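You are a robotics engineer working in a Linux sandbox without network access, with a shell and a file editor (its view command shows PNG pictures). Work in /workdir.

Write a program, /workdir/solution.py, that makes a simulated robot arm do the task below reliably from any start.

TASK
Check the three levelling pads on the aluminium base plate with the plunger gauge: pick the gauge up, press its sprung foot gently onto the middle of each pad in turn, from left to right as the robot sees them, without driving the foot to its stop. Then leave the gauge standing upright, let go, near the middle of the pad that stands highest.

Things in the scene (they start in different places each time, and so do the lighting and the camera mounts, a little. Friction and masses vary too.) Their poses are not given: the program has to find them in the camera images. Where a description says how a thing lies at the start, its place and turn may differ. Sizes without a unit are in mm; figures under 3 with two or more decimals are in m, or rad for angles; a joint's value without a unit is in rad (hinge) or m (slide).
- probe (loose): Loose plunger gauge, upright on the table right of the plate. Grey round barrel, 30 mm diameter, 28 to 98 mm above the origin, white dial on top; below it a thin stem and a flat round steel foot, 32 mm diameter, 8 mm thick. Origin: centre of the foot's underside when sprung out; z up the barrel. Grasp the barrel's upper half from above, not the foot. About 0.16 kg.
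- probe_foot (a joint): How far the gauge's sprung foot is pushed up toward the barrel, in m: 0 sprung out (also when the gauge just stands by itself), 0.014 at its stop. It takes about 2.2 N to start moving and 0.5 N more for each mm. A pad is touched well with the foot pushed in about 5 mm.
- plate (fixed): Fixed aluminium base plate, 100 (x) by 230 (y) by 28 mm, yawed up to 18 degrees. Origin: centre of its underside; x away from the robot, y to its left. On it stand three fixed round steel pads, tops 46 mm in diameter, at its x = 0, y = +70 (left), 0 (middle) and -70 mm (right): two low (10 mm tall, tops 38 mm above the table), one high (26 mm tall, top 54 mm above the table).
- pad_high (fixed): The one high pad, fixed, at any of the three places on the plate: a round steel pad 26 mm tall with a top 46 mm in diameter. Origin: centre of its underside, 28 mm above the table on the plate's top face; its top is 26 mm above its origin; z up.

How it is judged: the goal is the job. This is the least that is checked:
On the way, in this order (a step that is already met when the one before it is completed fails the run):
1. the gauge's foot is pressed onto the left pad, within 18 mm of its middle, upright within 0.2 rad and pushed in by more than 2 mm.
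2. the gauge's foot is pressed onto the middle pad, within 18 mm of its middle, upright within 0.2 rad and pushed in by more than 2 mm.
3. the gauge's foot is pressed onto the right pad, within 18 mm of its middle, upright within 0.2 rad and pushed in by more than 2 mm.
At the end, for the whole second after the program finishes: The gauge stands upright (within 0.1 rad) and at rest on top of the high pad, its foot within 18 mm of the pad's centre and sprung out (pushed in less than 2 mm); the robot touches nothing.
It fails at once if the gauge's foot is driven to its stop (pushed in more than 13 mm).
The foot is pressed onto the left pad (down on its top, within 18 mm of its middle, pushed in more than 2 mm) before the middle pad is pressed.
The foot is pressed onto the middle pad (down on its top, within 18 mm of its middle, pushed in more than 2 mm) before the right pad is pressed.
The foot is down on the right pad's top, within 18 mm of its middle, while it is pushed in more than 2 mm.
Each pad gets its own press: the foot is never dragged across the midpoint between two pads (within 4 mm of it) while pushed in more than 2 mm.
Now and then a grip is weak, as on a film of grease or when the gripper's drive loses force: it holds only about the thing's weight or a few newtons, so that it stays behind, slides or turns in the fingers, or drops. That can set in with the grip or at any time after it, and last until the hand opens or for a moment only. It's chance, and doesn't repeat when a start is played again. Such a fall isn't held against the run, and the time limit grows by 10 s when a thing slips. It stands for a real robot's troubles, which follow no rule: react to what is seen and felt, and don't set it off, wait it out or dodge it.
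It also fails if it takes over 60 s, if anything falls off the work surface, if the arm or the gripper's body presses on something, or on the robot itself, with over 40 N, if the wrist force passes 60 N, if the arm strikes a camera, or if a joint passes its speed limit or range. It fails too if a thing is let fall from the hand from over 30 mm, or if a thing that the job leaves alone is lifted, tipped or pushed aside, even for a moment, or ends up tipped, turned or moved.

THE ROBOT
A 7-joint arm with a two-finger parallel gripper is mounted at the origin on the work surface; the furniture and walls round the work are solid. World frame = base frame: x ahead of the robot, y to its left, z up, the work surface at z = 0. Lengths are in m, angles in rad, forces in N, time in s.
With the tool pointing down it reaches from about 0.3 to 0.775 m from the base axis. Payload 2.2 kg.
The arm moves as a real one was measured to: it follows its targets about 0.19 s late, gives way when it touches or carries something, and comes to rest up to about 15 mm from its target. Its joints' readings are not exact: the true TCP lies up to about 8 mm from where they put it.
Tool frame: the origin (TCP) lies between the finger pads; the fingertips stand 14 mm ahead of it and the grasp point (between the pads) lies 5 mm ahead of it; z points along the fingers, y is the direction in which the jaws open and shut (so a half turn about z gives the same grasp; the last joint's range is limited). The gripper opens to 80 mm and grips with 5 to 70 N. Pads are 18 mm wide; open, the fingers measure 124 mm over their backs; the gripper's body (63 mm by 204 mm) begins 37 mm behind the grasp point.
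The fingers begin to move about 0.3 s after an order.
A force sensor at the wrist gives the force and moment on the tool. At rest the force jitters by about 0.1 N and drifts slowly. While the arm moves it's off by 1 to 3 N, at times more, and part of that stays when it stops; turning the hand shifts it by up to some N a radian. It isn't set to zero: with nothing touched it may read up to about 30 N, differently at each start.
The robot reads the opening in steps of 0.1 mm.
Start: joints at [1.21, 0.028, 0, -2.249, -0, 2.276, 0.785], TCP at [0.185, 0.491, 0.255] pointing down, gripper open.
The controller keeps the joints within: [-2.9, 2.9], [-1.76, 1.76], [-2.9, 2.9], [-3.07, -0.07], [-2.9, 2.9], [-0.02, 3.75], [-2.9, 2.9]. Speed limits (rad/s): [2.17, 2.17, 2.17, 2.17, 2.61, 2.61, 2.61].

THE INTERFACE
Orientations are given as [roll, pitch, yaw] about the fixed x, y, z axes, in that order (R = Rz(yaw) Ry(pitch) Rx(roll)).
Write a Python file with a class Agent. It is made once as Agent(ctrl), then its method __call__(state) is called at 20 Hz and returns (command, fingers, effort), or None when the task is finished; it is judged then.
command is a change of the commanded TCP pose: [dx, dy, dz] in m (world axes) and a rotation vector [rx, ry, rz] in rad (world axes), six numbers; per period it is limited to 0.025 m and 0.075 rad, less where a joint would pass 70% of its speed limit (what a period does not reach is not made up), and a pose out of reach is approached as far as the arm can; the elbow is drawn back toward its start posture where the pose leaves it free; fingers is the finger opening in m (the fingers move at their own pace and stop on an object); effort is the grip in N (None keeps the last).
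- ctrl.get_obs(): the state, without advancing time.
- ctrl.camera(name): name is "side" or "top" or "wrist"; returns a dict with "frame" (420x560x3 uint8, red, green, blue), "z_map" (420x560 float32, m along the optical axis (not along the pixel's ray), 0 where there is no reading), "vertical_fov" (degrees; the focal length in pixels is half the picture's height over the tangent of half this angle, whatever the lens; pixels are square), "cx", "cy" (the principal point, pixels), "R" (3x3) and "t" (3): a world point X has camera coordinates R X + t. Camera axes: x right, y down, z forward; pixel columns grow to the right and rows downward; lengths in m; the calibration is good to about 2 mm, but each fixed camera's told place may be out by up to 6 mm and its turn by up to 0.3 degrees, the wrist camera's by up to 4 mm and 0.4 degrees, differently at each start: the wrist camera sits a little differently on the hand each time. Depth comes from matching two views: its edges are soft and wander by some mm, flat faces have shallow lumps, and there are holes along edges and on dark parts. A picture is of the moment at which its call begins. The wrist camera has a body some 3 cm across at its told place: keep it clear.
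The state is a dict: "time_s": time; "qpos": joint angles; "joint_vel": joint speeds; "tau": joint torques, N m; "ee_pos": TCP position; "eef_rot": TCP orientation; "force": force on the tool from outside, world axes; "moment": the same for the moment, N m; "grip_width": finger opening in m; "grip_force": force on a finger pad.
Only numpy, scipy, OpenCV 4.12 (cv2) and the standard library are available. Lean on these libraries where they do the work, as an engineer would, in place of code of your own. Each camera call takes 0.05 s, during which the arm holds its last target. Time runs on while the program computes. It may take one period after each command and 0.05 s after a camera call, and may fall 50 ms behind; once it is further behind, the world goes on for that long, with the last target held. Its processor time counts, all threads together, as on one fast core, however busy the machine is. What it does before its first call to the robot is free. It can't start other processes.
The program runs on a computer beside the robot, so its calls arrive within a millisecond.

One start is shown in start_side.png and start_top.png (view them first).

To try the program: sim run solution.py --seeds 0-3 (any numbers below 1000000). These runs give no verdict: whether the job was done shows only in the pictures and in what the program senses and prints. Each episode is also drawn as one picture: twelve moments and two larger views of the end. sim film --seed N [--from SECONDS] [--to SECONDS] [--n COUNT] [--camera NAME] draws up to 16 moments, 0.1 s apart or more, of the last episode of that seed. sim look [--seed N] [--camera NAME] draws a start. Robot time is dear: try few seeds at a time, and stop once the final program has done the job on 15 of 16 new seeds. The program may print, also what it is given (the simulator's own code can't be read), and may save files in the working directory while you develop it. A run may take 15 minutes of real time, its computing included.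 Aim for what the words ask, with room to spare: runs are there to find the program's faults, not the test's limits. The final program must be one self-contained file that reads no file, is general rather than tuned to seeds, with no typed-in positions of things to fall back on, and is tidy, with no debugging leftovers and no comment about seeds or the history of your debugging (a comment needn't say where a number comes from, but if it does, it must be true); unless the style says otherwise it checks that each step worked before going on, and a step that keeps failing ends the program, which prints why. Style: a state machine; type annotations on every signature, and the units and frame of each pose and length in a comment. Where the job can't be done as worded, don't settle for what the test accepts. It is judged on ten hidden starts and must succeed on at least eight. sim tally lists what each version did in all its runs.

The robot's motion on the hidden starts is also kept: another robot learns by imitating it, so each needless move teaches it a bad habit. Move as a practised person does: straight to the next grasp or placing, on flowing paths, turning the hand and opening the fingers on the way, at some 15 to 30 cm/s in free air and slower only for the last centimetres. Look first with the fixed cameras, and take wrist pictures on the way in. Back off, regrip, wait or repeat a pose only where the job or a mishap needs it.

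View /workdir/start_side.png

View /workdir/start_top.png

```bash
cd /workdir; ls -la; sim --help; sim run --help; sim film --help; sim look --help; python3 -c "import numpy,scipy,cv2;print(numpy.__version__,scipy.__version__,cv2.__version__)"; nproc
```

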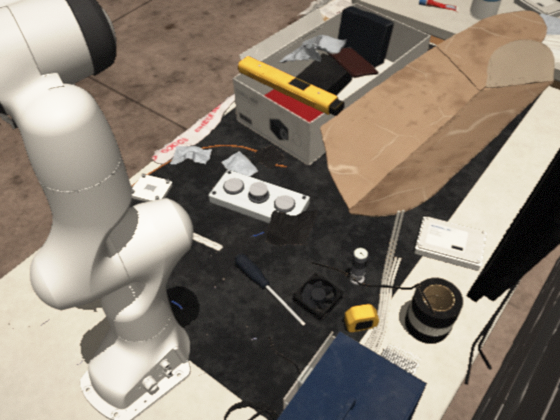

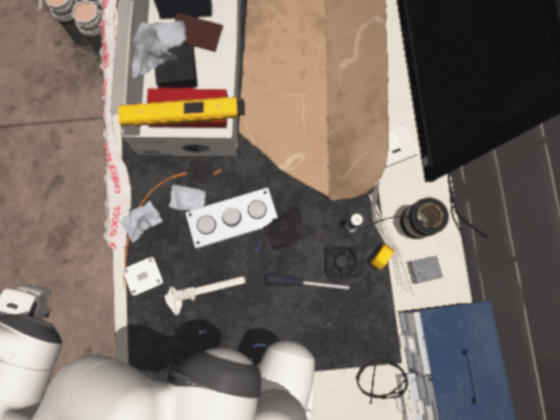

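```text
total 676
drwxr-xr-x  3 agent agent   4096 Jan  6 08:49 .
drwxr-xr-x 23 root  root    4096 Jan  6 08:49 ..
drwxr-xr-x  2 agent agent   4096 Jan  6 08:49 pics
-rw-r--r--  1 agent agent 384479 Jan  1  1970 start_side.png
-rw-r--r--  1 agent agent 294818 Jan  1  1970 start_top.png
usage: sim [-h] {run,look,film,tally} ...

positional arguments:
  {run,look,film,tally}

options:
  -h, --help            show this help message and exit
usage: sim run [-h] [--seeds SEEDS] [--film] program

positional arguments:
  program

options:
  -h, --help     show this help message and exit
  --seeds SEEDS
  --film
usage: sim film [-h] [--seed SEED] [--from START] [--to STOP] [--n N]
                [--camera CAMERA]

options:
  -h, --help       show this help message and exit
  --seed SEED
  --from START
  --to STOP
  --n N
  --camera CAMERA
usage: sim look [-h] [--seed SEED] [--camera CAMERA]

options:
  -h, --help       show this help message and exit
  --seed SEED
  --camera CAMERA
2.3.5 1.16.1 4.12.0
4
```

```bash
cd /workdir; mkdir -p d; cat > cap.py <<'E'
import numpy as np, pickle, time, os
class Agent:
    def __init__(s, ctrl):
        s.c=ctrl
    def __call__(s, st):
        d={n:s.c.camera(n) for n in ("side","top","wrist")}
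        d['st']=st
        k=len(os.listdir('d'))
        pickle.dump(d,open(f'd/c{k}_{os.getpid()}.pkl','wb'))
        print(st)
        for n in ("side","top","wrist"):
            c=d[n];print(n,c['vertical_fov'],c['cx'],c['cy'],-np.array(c['R']).T@c['t'],c['R'])
        return None
E
sim run cap.py --seeds 0-7 | head -120; ls d pics
```

```text
seed 0: ran (1.45 s)
  peaks (forces smoothed over 0.04 s; joint_speed as a share of its limit): {'wrist_N': 0.05, 'joint_speed': 0.0}
  printed:
    {'time_s': 0.0, 'qpos': array([ 1.20988106e+00,  2.68354130e-02,  1.05317464e-04, -2.24809165e+00,
           -1.40568635e-09,  2.27645988e+00,  7.85405775e-01]), 'joint_vel': array([-0.00068231, -0.00015411, -0.00039472, -0.00023355,  0.00021883,
            0.00088638,  0.00029547]), 'tau': array([-3.88622661e-02, -2.88820609e+01,  4.20548040e-02,  2.07148774e+01,
            4.72012279e-01,  2.22165624e+00,  1.51421097e-02]), 'ee_pos': array([0.18546437, 0.49152108, 0.25549643]), 'eef_rot': array([-3.14158982e+00, -1.53282249e-03,  1.20997757e+00]), 'force': array([  5.93495794,  11.53417365, -19.32785342]), 'moment': array([ 0.27995303, -0.36686964, -0.13589327]), 'grip_force': 0.0, 'grip_width': 0.080475}
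    side 41.25840718300067 286.1118690201361 215.58736777132333 [-0.27239943 -0.55341064  1.04550161] [[ 0.5863667  -0.80987658 -0.01655366]
     [-0.62058282 -0.43599252 -0.65175723]
     [ 0.52062564  0.39244165 -0.75824698]]
    top 45.23021127922312 276.7837883000956 210.15185050205494 [ 0.20259607 -0.00755667  1.3451174 ] [[ 0.00259882 -0.99999404  0.00227472]
     [-0.98476115 -0.00295478 -0.17388718]
     [ 0.17389287 -0.00178816 -0.98476295]]
    wrist 50.79289697993798 276.5424549487637 209.98031385882283 [0.22027306 0.56165088 0.3337707 ] [[ 9.35773554e-01 -3.52601532e-01 -1.25897071e-04]
     [-3.29097371e-01 -8.73523638e-01  3.58680045e-01]
     [-1.26581108e-01 -3.35601868e-01 -9.33460556e-01]]
seed 1: ran (1.45 s)
  peaks (forces smoothed over 0.04 s; joint_speed as a share of its limit): {'wrist_N': 0.05, 'joint_speed': 0.0}
  printed:
    {'time_s': 0.0, 'qpos': array([ 1.20988467e+00,  2.68387146e-02,  1.00293472e-04, -2.24809523e+00,
            1.01625336e-06,  2.27646941e+00,  7.85398654e-01]), 'joint_vel': array([-0.00057974,  0.00010637,  0.00094343,  0.00037321,  0.00030687,
            0.00035399,  0.00049642]), 'tau': array([-3.30022674e-02, -2.88384570e+01,  6.30168150e-02,  2.07667830e+01,
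            5.10854129e-01,  2.23840321e+00,  1.44593890e-02]), 'ee_pos': array([0.18546509, 0.49152112, 0.25549398]), 'eef_rot': array([-3.14158919e+00, -1.53546388e-03,  1.20998261e+00]), 'force': array([  1.75276734, -10.90518352,  -4.98150173]), 'moment': array([-0.11931483,  0.02676953, -0.12563778]), 'grip_force': 0.0, 'grip_width': 0.080475}
    side 41.25840718300067 286.1118690201361 215.58736777132333 [-0.25481712 -0.54841904  1.06870418] [[ 0.59365048 -0.80470019 -0.0060587 ]
     [-0.62851035 -0.45894209 -0.62797046]
     [ 0.50254736  0.37660292 -0.77821359]]
    top 45.23021127922312 276.7837883000956 210.15185050205494 [ 0.2023723  -0.01824727  1.34063365] [[-0.01910725 -0.99981017  0.00381246]
     [-0.98855309  0.01832106 -0.14975691]
     [ 0.14965864 -0.00663026 -0.9887155 ]]
    wrist 50.79289697993798 276.5424549487637 209.98031385882283 [0.22027102 0.56165097 0.33376356] [[ 9.35773554e-01 -3.52601532e-01 -1.25897071e-04]
     [-3.29097371e-01 -8.73523638e-01  3.58680045e-01]
     [-1.26581108e-01 -3.35601868e-01 -9.33460556e-01]]
seed 2: ran (1.45 s)
  peaks (forces smoothed over 0.04 s; joint_speed as a share of its limit): {'wrist_N': 0.05, 'joint_speed': 0.0}
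  printed:
    {'time_s': 0.0, 'qpos': array([ 1.20988951e+00,  2.68388379e-02,  1.02610448e-04, -2.24809198e+00,
           -2.90316892e-06,  2.27647230e+00,  7.85401055e-01]), 'joint_vel': array([ 4.56297078e-04,  3.86209677e-04,  6.06475229e-04, -7.44884470e-04,
            2.20285211e-04, -3.88549606e-06,  2.79606887e-04]), 'tau': array([-3.96488981e-02, -2.88784805e+01, -2.15274403e-03,  2.07144018e+01,
            4.83958048e-01,  2.22461558e+00, -3.20224619e-02]), 'ee_pos': array([0.18546258, 0.49152405, 0.25549558]), 'eef_rot': array([-3.14159211e+00, -1.54148070e-03,  1.20998992e+00]), 'force': array([ -0.44260439,  -4.2301094 , -16.56250882]), 'moment': array([ 0.14153764,  0.23580591, -0.0660047 ]), 'grip_force': 0.0, 'grip_width': 0.080475}
    side 41.25840718300067 286.1118690201361 215.58736777132333 [-0.24973805 -0.55347169  1.06379125] [[ 0.60972579 -0.79248189 -0.01438429]
     [-0.60229407 -0.45144779 -0.65835913]
     [ 0.51524393  0.41008211 -0.75256651]]
    top 45.23021127922312 276.7837883000956 210.15185050205494 [ 0.18864422 -0.02577183  1.36950262] [[-0.02905928 -0.9995474  -0.00778197]
     [-0.98511034  0.02995759 -0.16929313]
     [ 0.16944964  0.00274656 -0.98553502]]
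    wrist 50.79289697993798 276.5424549487637 209.98031385882283 [0.22027244 0.56165765 0.33375508] [[ 9.35773554e-01 -3.52601532e-01 -1.25897071e-04]
     [-3.29097371e-01 -8.73523638e-01  3.58680045e-01]
     [-1.26581108e-01 -3.35601868e-01 -9.33460556e-01]]
seed 3: ran (1.45 s)
  peaks (forces smoothed over 0.04 s; joint_speed as a share of its limit): {'wrist_N': 0.05, 'joint_speed': 0.0}
  printed:
    {'time_s': 0.0, 'qpos': array([ 1.20988602e+00,  2.68381897e-02,  9.90123026e-05, -2.24809239e+00,
            5.86482218e-06,  2.27646751e+00,  7.85402191e-01]), 'joint_vel': array([ 9.01852891e-05,  5.24635784e-04,  4.77364550e-05, -5.81580631e-04,
           -1.19520568e-04, -6.05155385e-04,  1.88141264e-04]), 'tau': array([ 4.62048215e-03, -2.88598601e+01,  2.06124006e-02,  2.06745804e+01,
            4.82824425e-01,  2.24992441e+00,  2.35597209e-02]), 'ee_pos': array([0.18546487, 0.49152202, 0.25549532]), 'eef_rot': array([-3.14158552e+00, -1.53693108e-03,  1.20997600e+00]), 'force': array([ 5.41662441, -0.07097845,  0.40974823]), 'moment': array([-0.00156977, -0.07614617, -0.04621399]), 'grip_force': 0.0, 'grip_width': 0.080475}
    side 41.25840718300067 286.1118690201361 215.58736777132333 [-0.27278544 -0.55592842  1.06048776] [[ 0.62964422 -0.77655577  0.02256747]
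     [-0.57895184 -0.4883977  -0.6529031 ]
     [ 0.51803757  0.39803119 -0.75710518]]
    top 45.23021127922312 276.7837883000956 210.15185050205494 [ 0.20389453 -0.02619795  1.36441953] [[-0.0123609  -0.99991251 -0.00470868]
     [-0.98755686  0.01294621 -0.15672856]
     [ 0.1567758   0.00271278 -0.98763049]]
    wrist 50.79289697993798 276.5424549487637 209.98031385882283 [0.22027333 0.56165373 0.33376587] [[ 9.35773554e-01 -3.52601532e-01 -1.25897071e-04]
     [-3.29097371e-01 -8.73523638e-01  3.58680045e-01]
     [-1.26581108e-01 -3.35601868e-01 -9.33460556e-01]]
seed 4: ran (1.45 s)
  peaks (forces smoothed over 0.04 s; joint_speed as a share of its limit): {'wrist_N': 0.05, 'joint_speed': 0.0}
  printed:
    {'time_s': 0.0, 'qpos': array([ 1.20988551e+00,  2.68388662e-02,  1.01593166e-04, -2.24808950e+00,
            1.76773111e-06,  2.27646727e+00,  7.85394374e-01]), 'joint_vel': array([-1.83713677e-04, -1.75095021e-04, -1.35848072e-04, -6.81387963e-05,
            1.49480854e-04, -3.18895199e-04,  1.86322731e-04]), 'tau': array([-2.40008616e-02, -2.89137694e+01,  4.67810030e-03,  2.07223983e+01,
            4.62988445e-01,  2.28201930e+00, -4.25855146e-02]), 'ee_pos': array([0.18546459, 0.49152322, 0.2554962 ]), 'eef_rot': array([-3.14158858e+00, -1.53889763e-03,  1.20998855e+00]), 'force': array([-13.42496303,  -1.07808147,  -4.08657548]), 'moment': array([ 0.02620062,  0.41080637, -0.13583342]), 'grip_force': 0.0, 'grip_width': 0.080475}
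    side 41.25840718300067 286.1118690201361 215.58736777132333 [-0.26579999 -0.54714864  1.06926627] [[ 0.60089565 -0.79922545  0.01277102]
     [-0.60352718 -0.46412042 -0.64834187]
     [ 0.52409862  0.38187815 -0.76124222]]
    top 45.23021127922312 276.7837883000956 210.15185050205494 [ 0.20456237 -0.02004054  1.33723139] [[-0.03255236 -0.99946419  0.00341653]
     [-0.98391814  0.03144497 -0.17583033]
     [ 0.17562868 -0.00908528 -0.98441456]]
    wrist 50.79289697993798 276.5424549487637 209.98031385882283 [0.22026944 0.56164835 0.33376344] [[ 9.35773554e-01 -3.52601532e-01 -1.25897071e-04]
     [-3.29097371e-01 -8.73523638e-01  3.58680045e-01]
     [-1.26581108e-01 -3.35601868e-01 -9.33460556e-01]]
seed 5: ran (1.45 s)
  peaks (forces smoothed over 0.04 s; joint_speed as a share of its limit): {'wrist_N': 0.05, 'joint_speed': 0.0}
  printed:
    {'time_s': 0.0, 'qpos': array([ 1.20988629e+00,  2.68350464e-02,  1.00656441e-04, -2.24809788e+00,
            2.45208136e-06,  2.27646274e+00,  7.85393282e-01]), 'joint_vel': array([-0.00032494, -0.00048536,  0.00039943, -0.00024449,  0.00018964,
           -0.001063  , -0.00022033]), 'tau': array([-5.81376107e-03, -2.89243600e+01,  4.46418160e-02,  2.06545097e+01,
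            4.55120008e-01,  2.21378661e+00,  3.29362245e-02]), 'ee_pos': array([0.18546323, 0.49151956, 0.25549417]), 'eef_rot': array([-3.14158809e+00, -1.52980857e-03,  1.20998904e+00]), 'force': array([  2.69230268, -13.58574456,  -2.63729878]), 'moment': array([-0.79829671, -0.26620647,  0.57907805]), 'grip_force': 0.0, 'grip_width': 0.080475}
    side 41.25840718300067 286.1118690201361 215.58736777132333 [-0.24386129 -0.55861303  1.05458441] [[ 0.62936842 -0.77696676 -0.01476631]
     [-0.59766044 -0.47180479 -0.64823009]
     [ 0.49668641  0.41680079 -0.76130133]]
    top 45.23021127922312 276.7837883000956 210.15185050205494 [ 0.17898149 -0.01985601  1.36723959] [[-1.96411041e-02 -9.99806852e-01  6.96898078e-04]
     [-9.83271126e-01  1.91900049e-02 -1.81134305e-01]
     [ 1.81085946e-01 -4.24291749e-03 -9.83458122e-01]]
    wrist 50.79289697993798 276.5424549487637 209.98031385882283 [0.22027399 0.56165799 0.3337596 ] [[ 9.35773554e-01 -3.52601532e-01 -1.25897071e-04]
     [-3.29097371e-01 -8.73523638e-01  3.58680045e-01]
     [-1.26581108e-01 -3.35601868e-01 -9.33460556e-01]]
seed 6: ran (1.45 s)
  peaks (forces smoothed over 0.04 s; joint_speed as a share of its limit): {'wrist_N': 0.05, 'joint_speed': 0.0}
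  printed:
    {'time_s': 0.0, 'qpos': array([ 1.20988074e+00,  2.68344546e-02,  1.00526321e-04, -2.24809394e+00,
           -4.10038735e-06,  2.27647168e+00,  7.85399516e-01]), 'joint_vel': array([ 6.53130669e-05, -2.30002212e-04, -3.76700713e-05, -1.62593217e-05,
            2.32335153e-05, -3.61746562e-04,  2.52744669e-04]), 'tau': array([ 1.29774091e-02, -2.88407165e+01,  4.39156746e-02,  2.07226995e+01,
            4.35852531e-01,  2.24696639e+00, -1.59840423e-02]), 'ee_pos': array([0.18546784, 0.49152148, 0.25549698]), 'eef_rot': array([ 3.14159223e+00, -1.54328721e-03,  1.20998138e+00]), 'force': array([-6.07333689, 15.30873826,  1.71465576]), 'moment': array([0.41146501, 0.15123663, 0.10820557]), 'grip_force': 0.0, 'grip_width': 0.080475}
    side 41.25840718300067 286.1118690201361 215.58736777132333 [-0.26955156 -0.55847116  1.06972115] [[ 0.62544244 -0.78025939  0.00412764]
     [-0.58933232 -0.47585239 -0.65287971]
     [ 0.51137967  0.40590613 -0.75745036]]
    top 45.23021127922312 276.7837883000956 210.15185050205494 [ 0.18676155 -0.03857967  1.36813773] [[ 2.36292866e-02 -9.99720308e-01 -9.81304383e-04]
     [-9.85872956e-01 -2.31391591e-02 -1.65888798e-01]
     [ 1.65819693e-01  4.88727540e-03 -9.86143977e-01]]
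    wrist 50.79289697993798 276.5424549487637 209.98031385882283 [0.22027162 0.56165152 0.33376446] [[ 9.35773554e-01 -3.52601532e-01 -1.25897071e-04]
     [-3.29097371e-01 -8.73523638e-01  3.58680045e-01]
     [-1.26581108e-01 -3.35601868e-01 -9.33460556e-01]]
seed 7: ran (1.45 s)
  peaks (forces smoothed over 0.04 s; joint_speed as a share of its limit): {'wrist_N': 0.05, 'joint_speed': 0.0}
  printed:
    {'time_s': 0.0, 'qpos': array([ 1.20988206e+00,  2.68389891e-02,  9.97587399e-05, -2.24809927e+00,
            1.79677198e-06,  2.27646391e+00,  7.85399326e-01]), 'joint_vel': array([ 5.08255034e-05,  1.97934775e-04,  7.61729670e-04, -6.35521708e-04,
            1.38938702e-04,  9.59982612e-05, -7.63286010e-05]), 'tau': array([ 5.06087243e-02, -2.89087157e+01, -2.86044324e-02,  2.07630504e+01,
            4.59782436e-01,  2.17477755e+00,  1.83469081e-02]), 'ee_pos': array([0.1854656 , 0.49151801, 0.2554916 ]), 'eef_rot': array([-3.14158860e+00, -1.52564897e-03,  1.20997829e+00]), 'force': array([  3.2093942 , -10.75912058,   1.20650081]), 'moment': array([-0.2385075 , -0.06200154,  0.03007306]), 'grip_force': 0.0, 'grip_width': 0.080475}
    side 41.25840718300067 286.1118690201361 215.58736777132333 [-0.27059972 -0.57242643  1.03975895] [[ 0.63395878 -0.77322901  0.01460018]
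d:
c0_873.pkl
c1_868.pkl
c2_872.pkl
c3_871.pkl
c4_915.pkl
c5_916.pkl
c6_912.pkl
c7_921.pkl

pics:
```

```bash
cd /workdir; cat > v.py <<'E'
import pickle,glob,numpy as np,cv2
def cloud(c):
    z=c['z_map'];f=210/np.tan(np.radians(c['vertical_fov'])/2)
    v,u=np.mgrid[:420,:560]
    P=np.stack([(u-c['cx'])/f*z,(v-c['cy'])/f*z,z],-1)
    return (P-c['t'])@np.array(c['R'])
if __name__=='__main__':
  rows=[]
  for fn in sorted(glob.glob('d/c*.pkl')):
    d=pickle.load(open(fn,'rb'));r=[]
    for n,(a,b) in (('top',(130,130)),('side',(130,160))):
        c=d[n];W=cloud(c)
        h=cv2.applyColorMap(np.clip((W[...,2]+.01)/.13*255,0,255).astype('u1'),cv2.COLORMAP_TURBO);h[c['z_map']==0]=0
        for im in (c['frame'][...,::-1],h): r.append(cv2.resize(im[a:a+190,b:b+290],None,fx=1.6,fy=1.6,interpolation=0))
    rows.append(np.hstack(r))
  cv2.imwrite('a.png',np.vstack(rows[:4]));cv2.imwrite('b.png',np.vstack(rows[4:]))
E
python3 v.py
```

View /workdir/a.png

View /workdir/b.png

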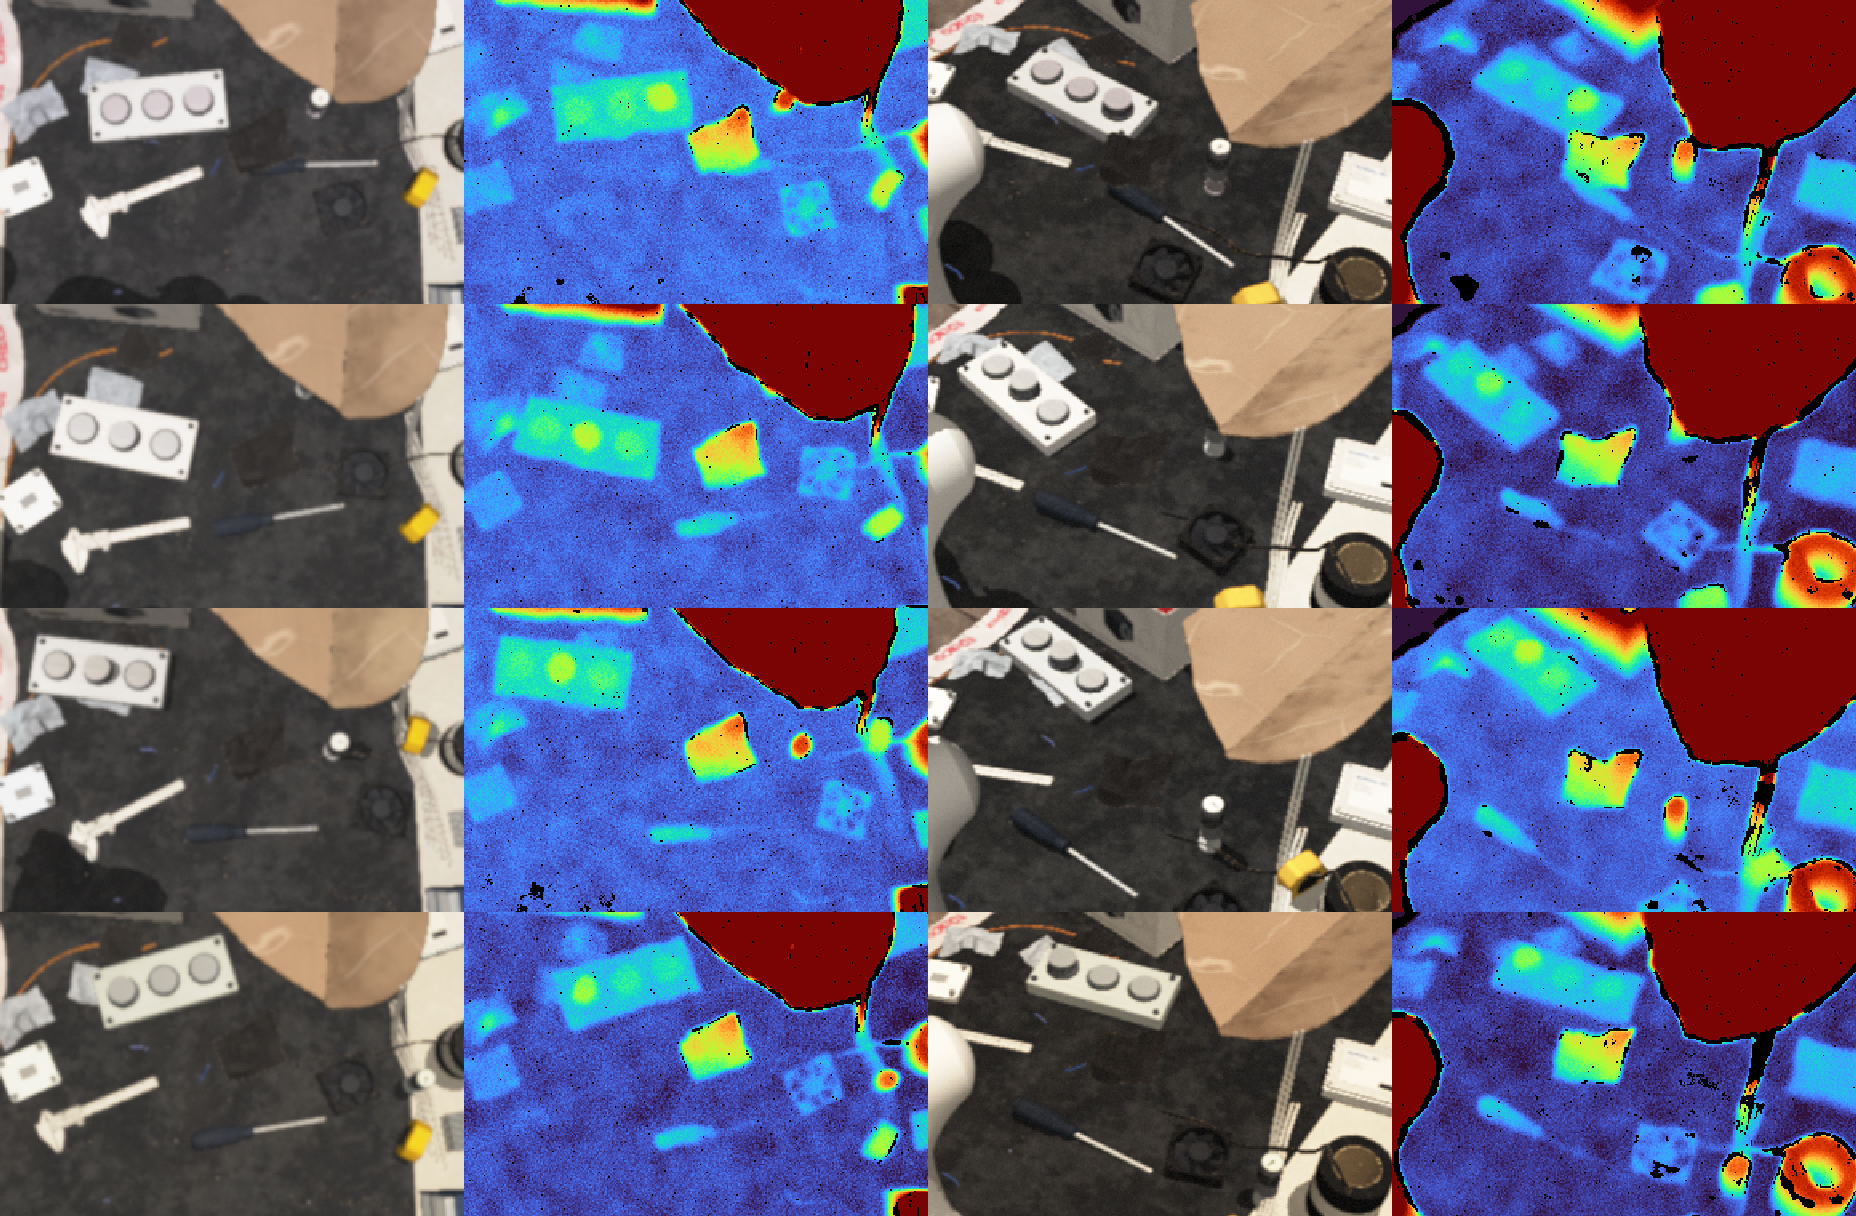

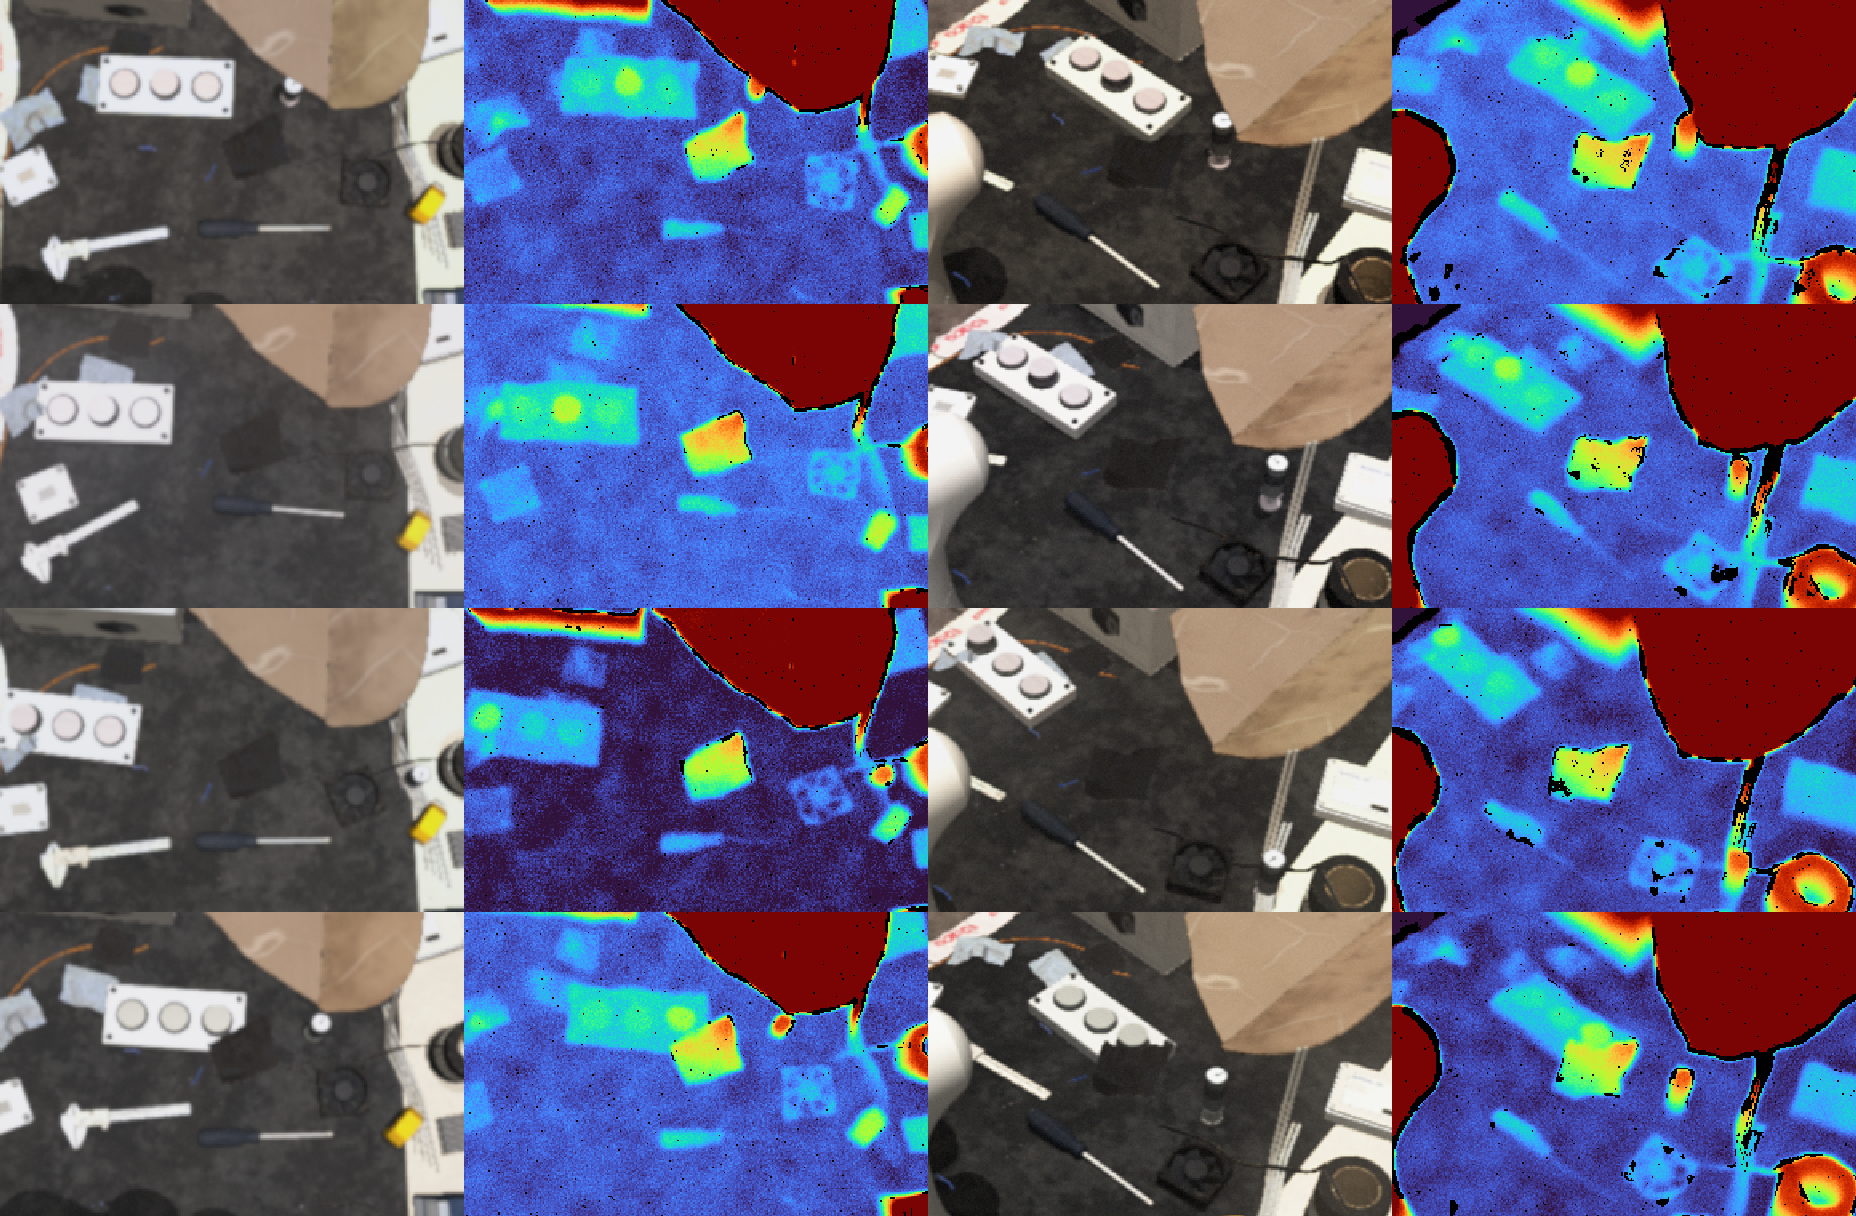

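```bash
cd /workdir; cat > v2.py <<'E'
from v import *
fs=sorted(glob.glob('d/c*.pkl'))
ims=[]
for fn in (fs[1],fs[5]):
    d=pickle.load(open(fn,'rb'))
    H=np.full((500,600),-1.);C=np.zeros((500,600,3),'u1')
    for n in('top','side'):
        c=d[n];W=cloud(c)[c['z_map']>0];col=c['frame'][c['z_map']>0]
        o=np.argsort(W[:,2]);W=W[o];col=col[o]
        i=((1.1-W[:,0])/.002).astype(int);j=((.6-W[:,1])/.002).astype(int)
        m=(i>=0)&(i<499)&(j>=0)&(j<599)
        for a in (0,1):
          for b in (0,1):
            k=m.copy();k[m]=W[m,2]>H[i[m]+a,j[m]+b]
            H[i[k]+a,j[k]+b]=W[k,2];C[i[k]+a,j[k]+b]=col[k,::-1]
    h=cv2.applyColorMap(np.clip(H/.6*255,0,255).astype('u1'),cv2.COLORMAP_TURBO);h[H<-.5]=0
    for im in(h,C):
      for x in np.arange(.2,1.1,.1): cv2.line(im,(0,int((1.1-x)/.002)),(600,int((1.1-x)/.002)),(128,128,128));cv2.putText(im,'%.1f'%x,(0,int((1.1-x)/.002)),0,.4,(255,255,255))
      for y in np.arange(-.5,.6,.1): cv2.line(im,(int((.6-y)/.002),0),(int((.6-y)/.002),500),(128,128,128));cv2.putText(im,'%.1f'%y,(int((.6-y)/.002),495),0,.4,(255,255,255))
    ims.append(np.hstack([h,C]))
    np.set_printoptions(linewidth=200)
    print('y',np.arange(.3,-.56,-.04).round(2))
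    for x in np.arange(.9,.3,-.02): print('%.2f'%x,np.array([int(1000*H[int((1.1-x)/.002)-5:int((1.1-x)/.002)+5,int((.6-y)/.002)-10:int((.6-y)/.002)+10].max()) for y in np.arange(.3,-.56,-.04)]))
cv2.imwrite('a.png',cv2.resize(np.vstack(ims),None,fx=1.4,fy=1.4))
E
python3 v2.py; sim look --seed 1; sim look --seed 1 --camera wrist
```

View /workdir/a.png

```text
y [ 0.3   0.26  0.22  0.18  0.14  0.1   0.06  0.02 -0.02 -0.06 -0.1  -0.14 -0.18 -0.22 -0.26 -0.3  -0.34 -0.38 -0.42 -0.46 -0.5  -0.54]
0.90 [ 181  154  175  172  172  147  132  129  148  145  147  145  145  158  182  201  216  208   33  131  274 -503]
0.88 [ 180  162  174  180  170  147  136  130  149  145  145  143  145  156  176  201  217   -2   25  133  304 -492]
0.86 [177 166 193 185  85  14 124 129 149 145 143 143 147 163 178 207 217  -3  25 119 323 333]
0.84 [166 159 194 176  84  15 124 138 146 148 143 145 145 163 180 204 217 173  23 127 323 367]
0.82 [158 132  92  87  86  42 122 142 147 146 144 146 143 163 182 202 216  48  21 130 310 399]
0.80 [158  71  98  99  93  62 125 142 146 145 149 146 142 156 179 200 216  -2  29 130 312 428]
0.78 [161  72  72  71  71  71 131 144 145 144 147 147 149 161 183 204 213  51  25 131 314 455]
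0.76 [156 141 108  84  89  86 136 147 142 145 145 145 146 161 185 206 215  51  22 134 308 458]
0.74 [160 158 149 151 152  63 152 146 143 144 143 146 144 163 186 207 217  43  12 146 319 458]
0.72 [185 181 183 177 178 183 183 168 141 144 143 144 146 171 186 208 216  23  11 129 318 457]
0.70 [191 192 191 193 195 189 192 187 139 143 143 144 146 169 188 210 216  27   6 123 323 453]
0.68 [189 191 191 191 191 190 191 189 144 145 144 146 150 167 190 210 217  34  10 130 306 448]
0.66 [181 188 184 184 185 185 185 182 142 144 144 145 151 169 193 215 215  43  28 112 313 446]
0.64 [144 137 137 139 139 127 133 140 141 142 144 143 147 172 196 214 214  80  29 120 312 444]
0.62 [102 135 137 139 139 140 136 136 139 140 141 142 157 175 199 215 212  81  37 123 308 443]
0.60 [ 10  12  13  29  25  15 130 126 138 141 142 142 155 174 200 217 210  56  37 134 313 442]
0.58 [ 12  11  11  31  30  14  10  10 140 140 143 141 154 177 199 217 203  75  37 138 318 436]
0.56 [  8  12  14  26  26  18  10  10 138 139 142 141 157 181 198 216 202  60  29 136 325 436]
0.54 [ 11  12  22  19  22  14  11   9  13 140 140 145 155 182 201 214 198  36  13 134 318 433]
0.52 [ 11  11  27  26  24  13  13  14  11 139 141 144 156 181 201 212 163   9  12 147 332 434]
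0.50 [ 18  28  27  26  27  11  12  11  11  17 140 143 154 181 205 208  45  12  16 141 341 436]
0.48 [ 26  38  38  35  28  15  12  10  13  34  12 142 157 181 201 208  47  32  32 134 336 428]
0.46 [ 45  44  46  46  35  34  33  12  17  65  65 137 157 189 203 201  31  46  65  30  11   8]
0.44 [ 49  47  46  63  59  48  39  14  37  94  96  11 157 189 194 150  28  86  94  81  40  10]
0.42 [ 32  45  44  64  62  48  40  36  67  94  97  10  22  22  24  84  29 114 118 115  45   5]
0.40 [ 31  36  36  61  56  46  40  52  77  83  86  12  26  28  29  39  39 118 112 115  68   3]
0.38 [ 18  31  29  36  34  43  38  51  76  74  77  22  19  29  28  31  30 120  91 116  25   3]
0.36 [ 22   8  10  23  28  37  40  10  57  61  65  24  24  28  24  25  32 119 117 116  31   3]
0.34 [ 20  10  13   9  12  14  13  10  43  41  18  10  28  23  32  12  23 115 117 109  14   7]
0.32 [ 24  21  24   9   8   7  10  12  11  13  12  10  13  22  28  47  47   8 100   8  11   9]
0.30 [513 504  30  34  10   7  11  29  32  30  14  12   9  15  18  64  59  12  12  12  11   1]
y [ 0.3   0.26  0.22  0.18  0.14  0.1   0.06  0.02 -0.02 -0.06 -0.1  -0.14 -0.18 -0.22 -0.26 -0.3  -0.34 -0.38 -0.42 -0.46 -0.5  -0.54]
0.90 [ 180  168  181  179  179  141  131  140  150  148  147  150  149  159  184  204  222  180   50  124  265 -487]
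0.88 [179 171 186 183 173 142 137 139 149 150 147 148 148 162 185 206 223  78  32 123 293 298]
0.86 [180 172 190 189  90 139 136 142 151 151 150 151 145 161 181 204 223 107  31 127 301 331]
0.84 [179 169 198 198  92  21 120 143 150 151 150 150 145 165 184 207 220 174  26 131 324 362]
0.82 [161 147 103 105 106  99 131 144 149 150 150 150 146 162 185 210 221  37  12 137 314 392]
0.80 [162  69 109 116 117 122 132 145 149 149 150 147 147 161 185 214 222  31  12 127 315 424]
0.78 [161  75  74 135 130 136 134 143 150 149 149 147 151 164 186 208 220  30  13 138 323 458]
0.76 [161  99 151 150 149 153 150 142 146 146 148 147 148 165 186 210 219  79  12 130 320 489]
0.74 [175 172 167 166 164 170 167 151 145 145 152 147 147 167 189 215 220 124  11 130 329 495]
0.72 [185 185 183 183 181 184 184 176 145 144 146 146 150 168 188 215 219  41  11 128 323 495]
0.70 [193 193 193 192 194 193 191 191 144 145 148 145 152 168 190 216 220  35  12 130 326 484]
0.68 [194 194 193 194 194 194 194 194 143 145 148 145 154 172 193 219 224  50  23 128 338 488]
0.66 [187 192 191 192 191 194 190 189 144 144 143 147 151 174 194 219 219  49  35 137 337 488]
0.64 [145 145 140 142 143 137 140 144 144 147 141 147 153 175 198 219 216  56  38 141 314 483]
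0.62 [ 16 115 139 140 142 141 142 140 141 142 143 146 154 178 201 220 214  67  39 140 326 483]
0.60 [ 16  15  12  24  24  53  74 136 143 143 144 147 160 178 201 218 211  54  35 138 317 482]
0.58 [ 13  10  15  34  30  21  12  15 140 142 143 146 158 180 202 218 208  57  39 141 320 478]
0.56 [ 12  11  16  33  33  21  11  13 119 144 145 145 160 180 203 217 205  48  41 149 327 479]
0.54 [ 10  13  16  26  26  20  14  13  12 144 145 145 158 179 203 218 193  26  11 152 327 480]
0.52 [ 16  17  25  22  21  14  12  15  15 142 143 144 158 180 203 214  86  10  11 173 337 476]
0.50 [ 31  31  34  34  31  29  22  15  13  23 145 145 161 181 203 211 105  23  19 163 346 478]
0.48 [ 37  39  50  51  39  38  35  15  23  47 132 147 155 180 204 211  51  24   9 134 334 474]
0.46 [ 43  45  56  61  44  44  33  16  40  72  72 137 160 181 204 204  34  79  79  40  14  10]
0.44 [ 50  45  64  64  46  47  35  31  46  82  90  12 161 183 192 145  41  99 101  96  24  10]
0.42 [ 44  42  61  65  42  44  37  50  66  90  95  12  12  12  28  89  64 120 122 116  22   7]
0.40 [ 37  36  39  38  37  43  35  56  81  88  88  21  13  28  25  49  42 120 120 121  70  10]
0.38 [ 12  21  13  18  19  25  20  52  81  80  79  33  18  30  29  39  35 120 104 117  74   8]
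0.36 [ 13  17  12  14  14  11  15  30  66  67  68  33  15  25  32  26  31 119 120 119  51   6]
0.34 [ 21  21   9  13  11  13  10  12  52  48  21  13  17  26  33  23  28 116 120 117  26   6]
0.32 [24 32 32 13 12 14 11 23 25 19 11 12 15 29 25 30 21 13 12 11 10  6]
0.30 [27 48 51 30 21 11 10 30 41 40 25 13 13 15 20 25 40 15 13 12  8  3]
picture: /workdir/pics/look_1.png
picture: /workdir/pics/look_2.png
```

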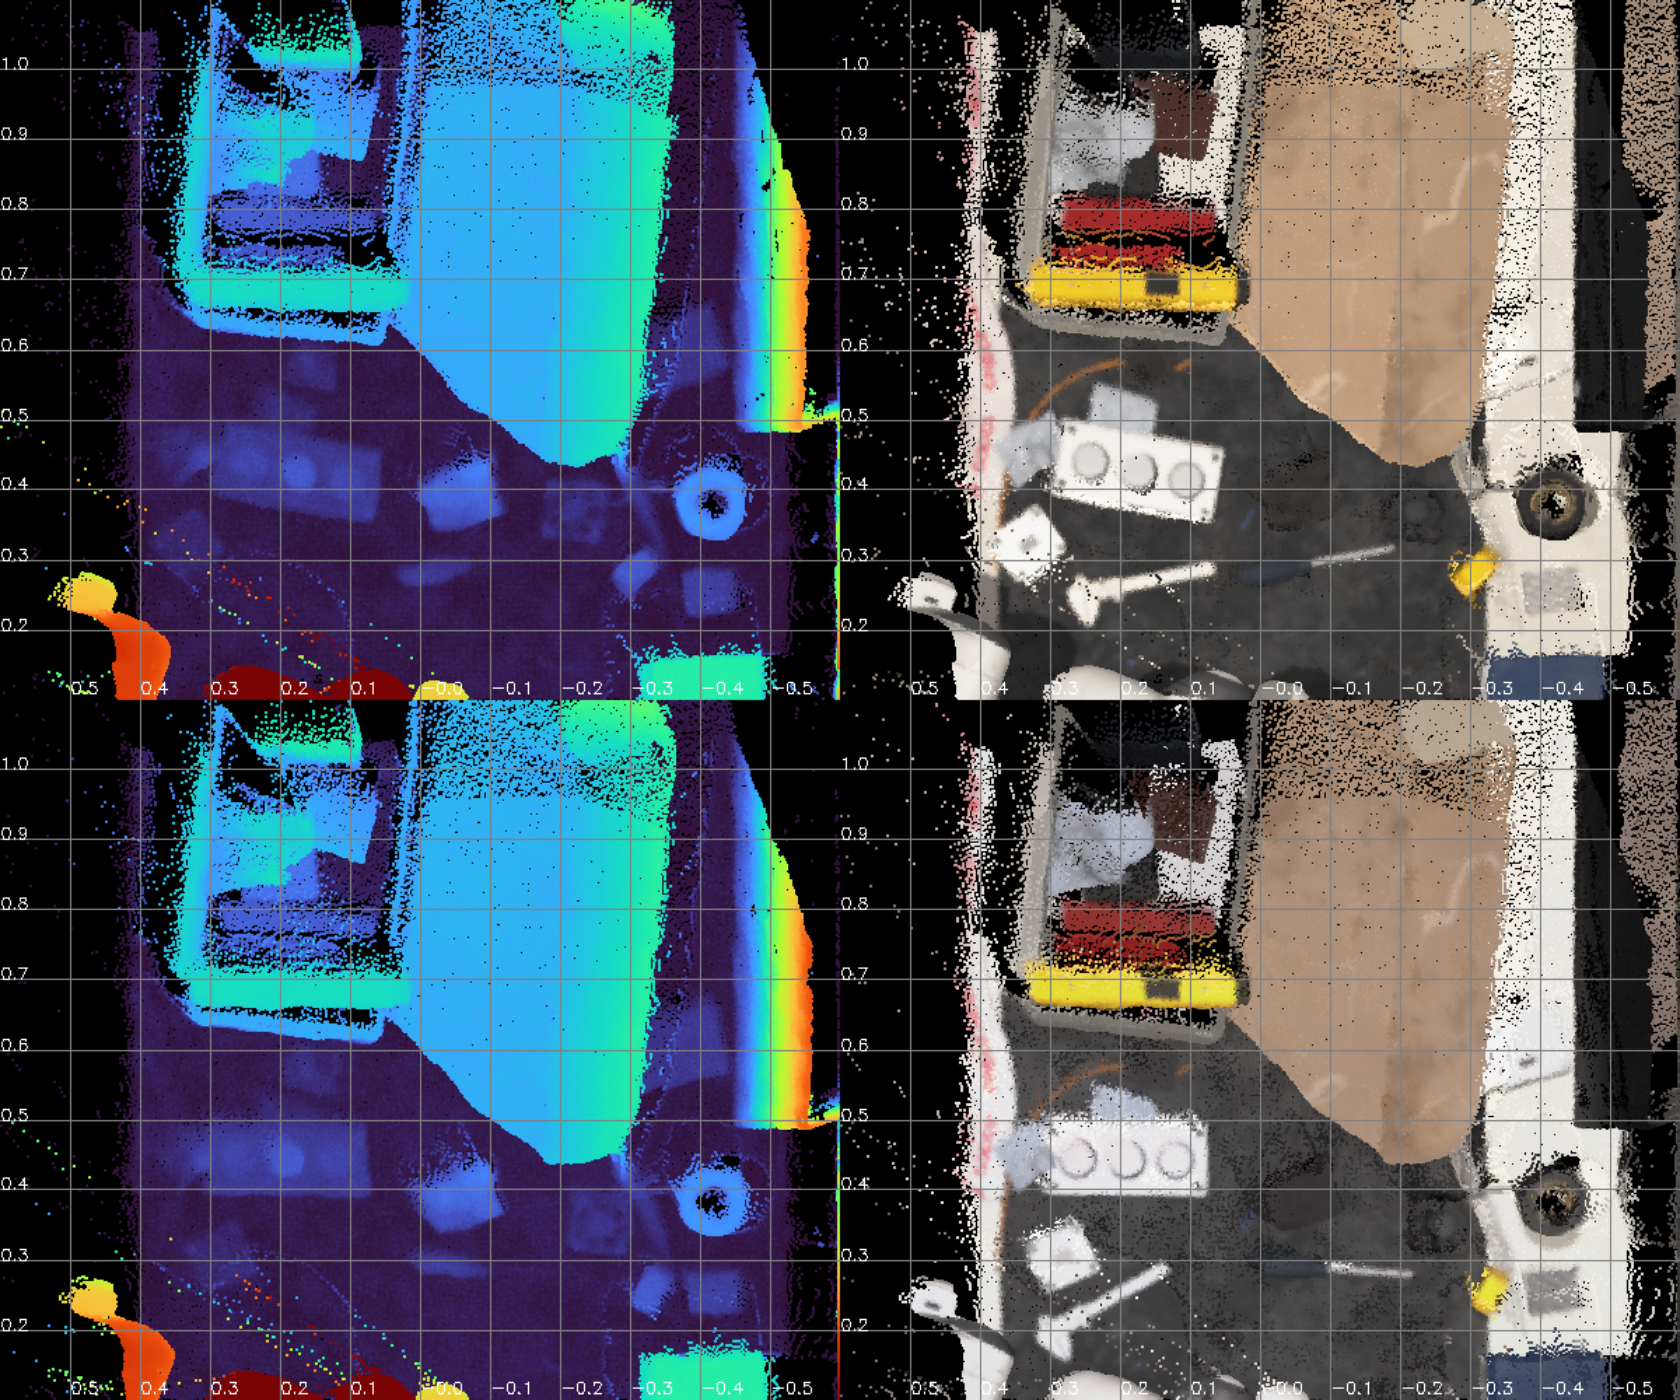

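View /workdir/pics/look_1.png

View /workdir/pics/look_2.png

```bash
cd /workdir; sim tally; sim look --seed 1 --camera xx; ls pics
```

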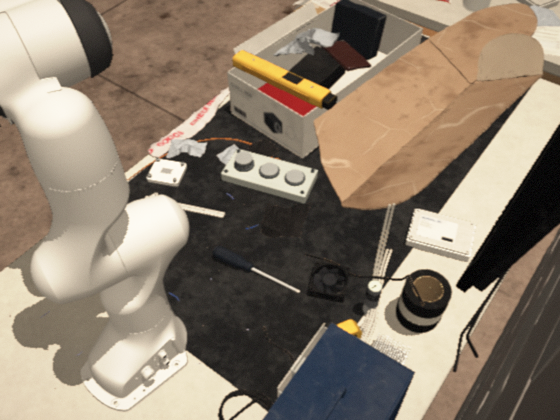

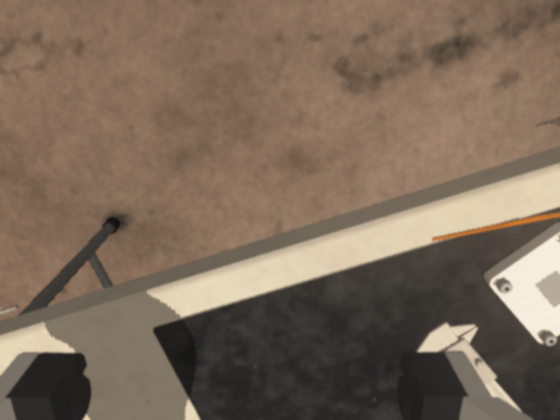

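```text
version 1, cap.py: 8 runs, on seeds 0-7; peak wrist force 0 N, highest fall 0 mm, largest shift of a thing to be left alone 0 mm
The program as it stands hasn't run.
look_1.png
look_2.png
refused: cameras: side, top, wrist
```

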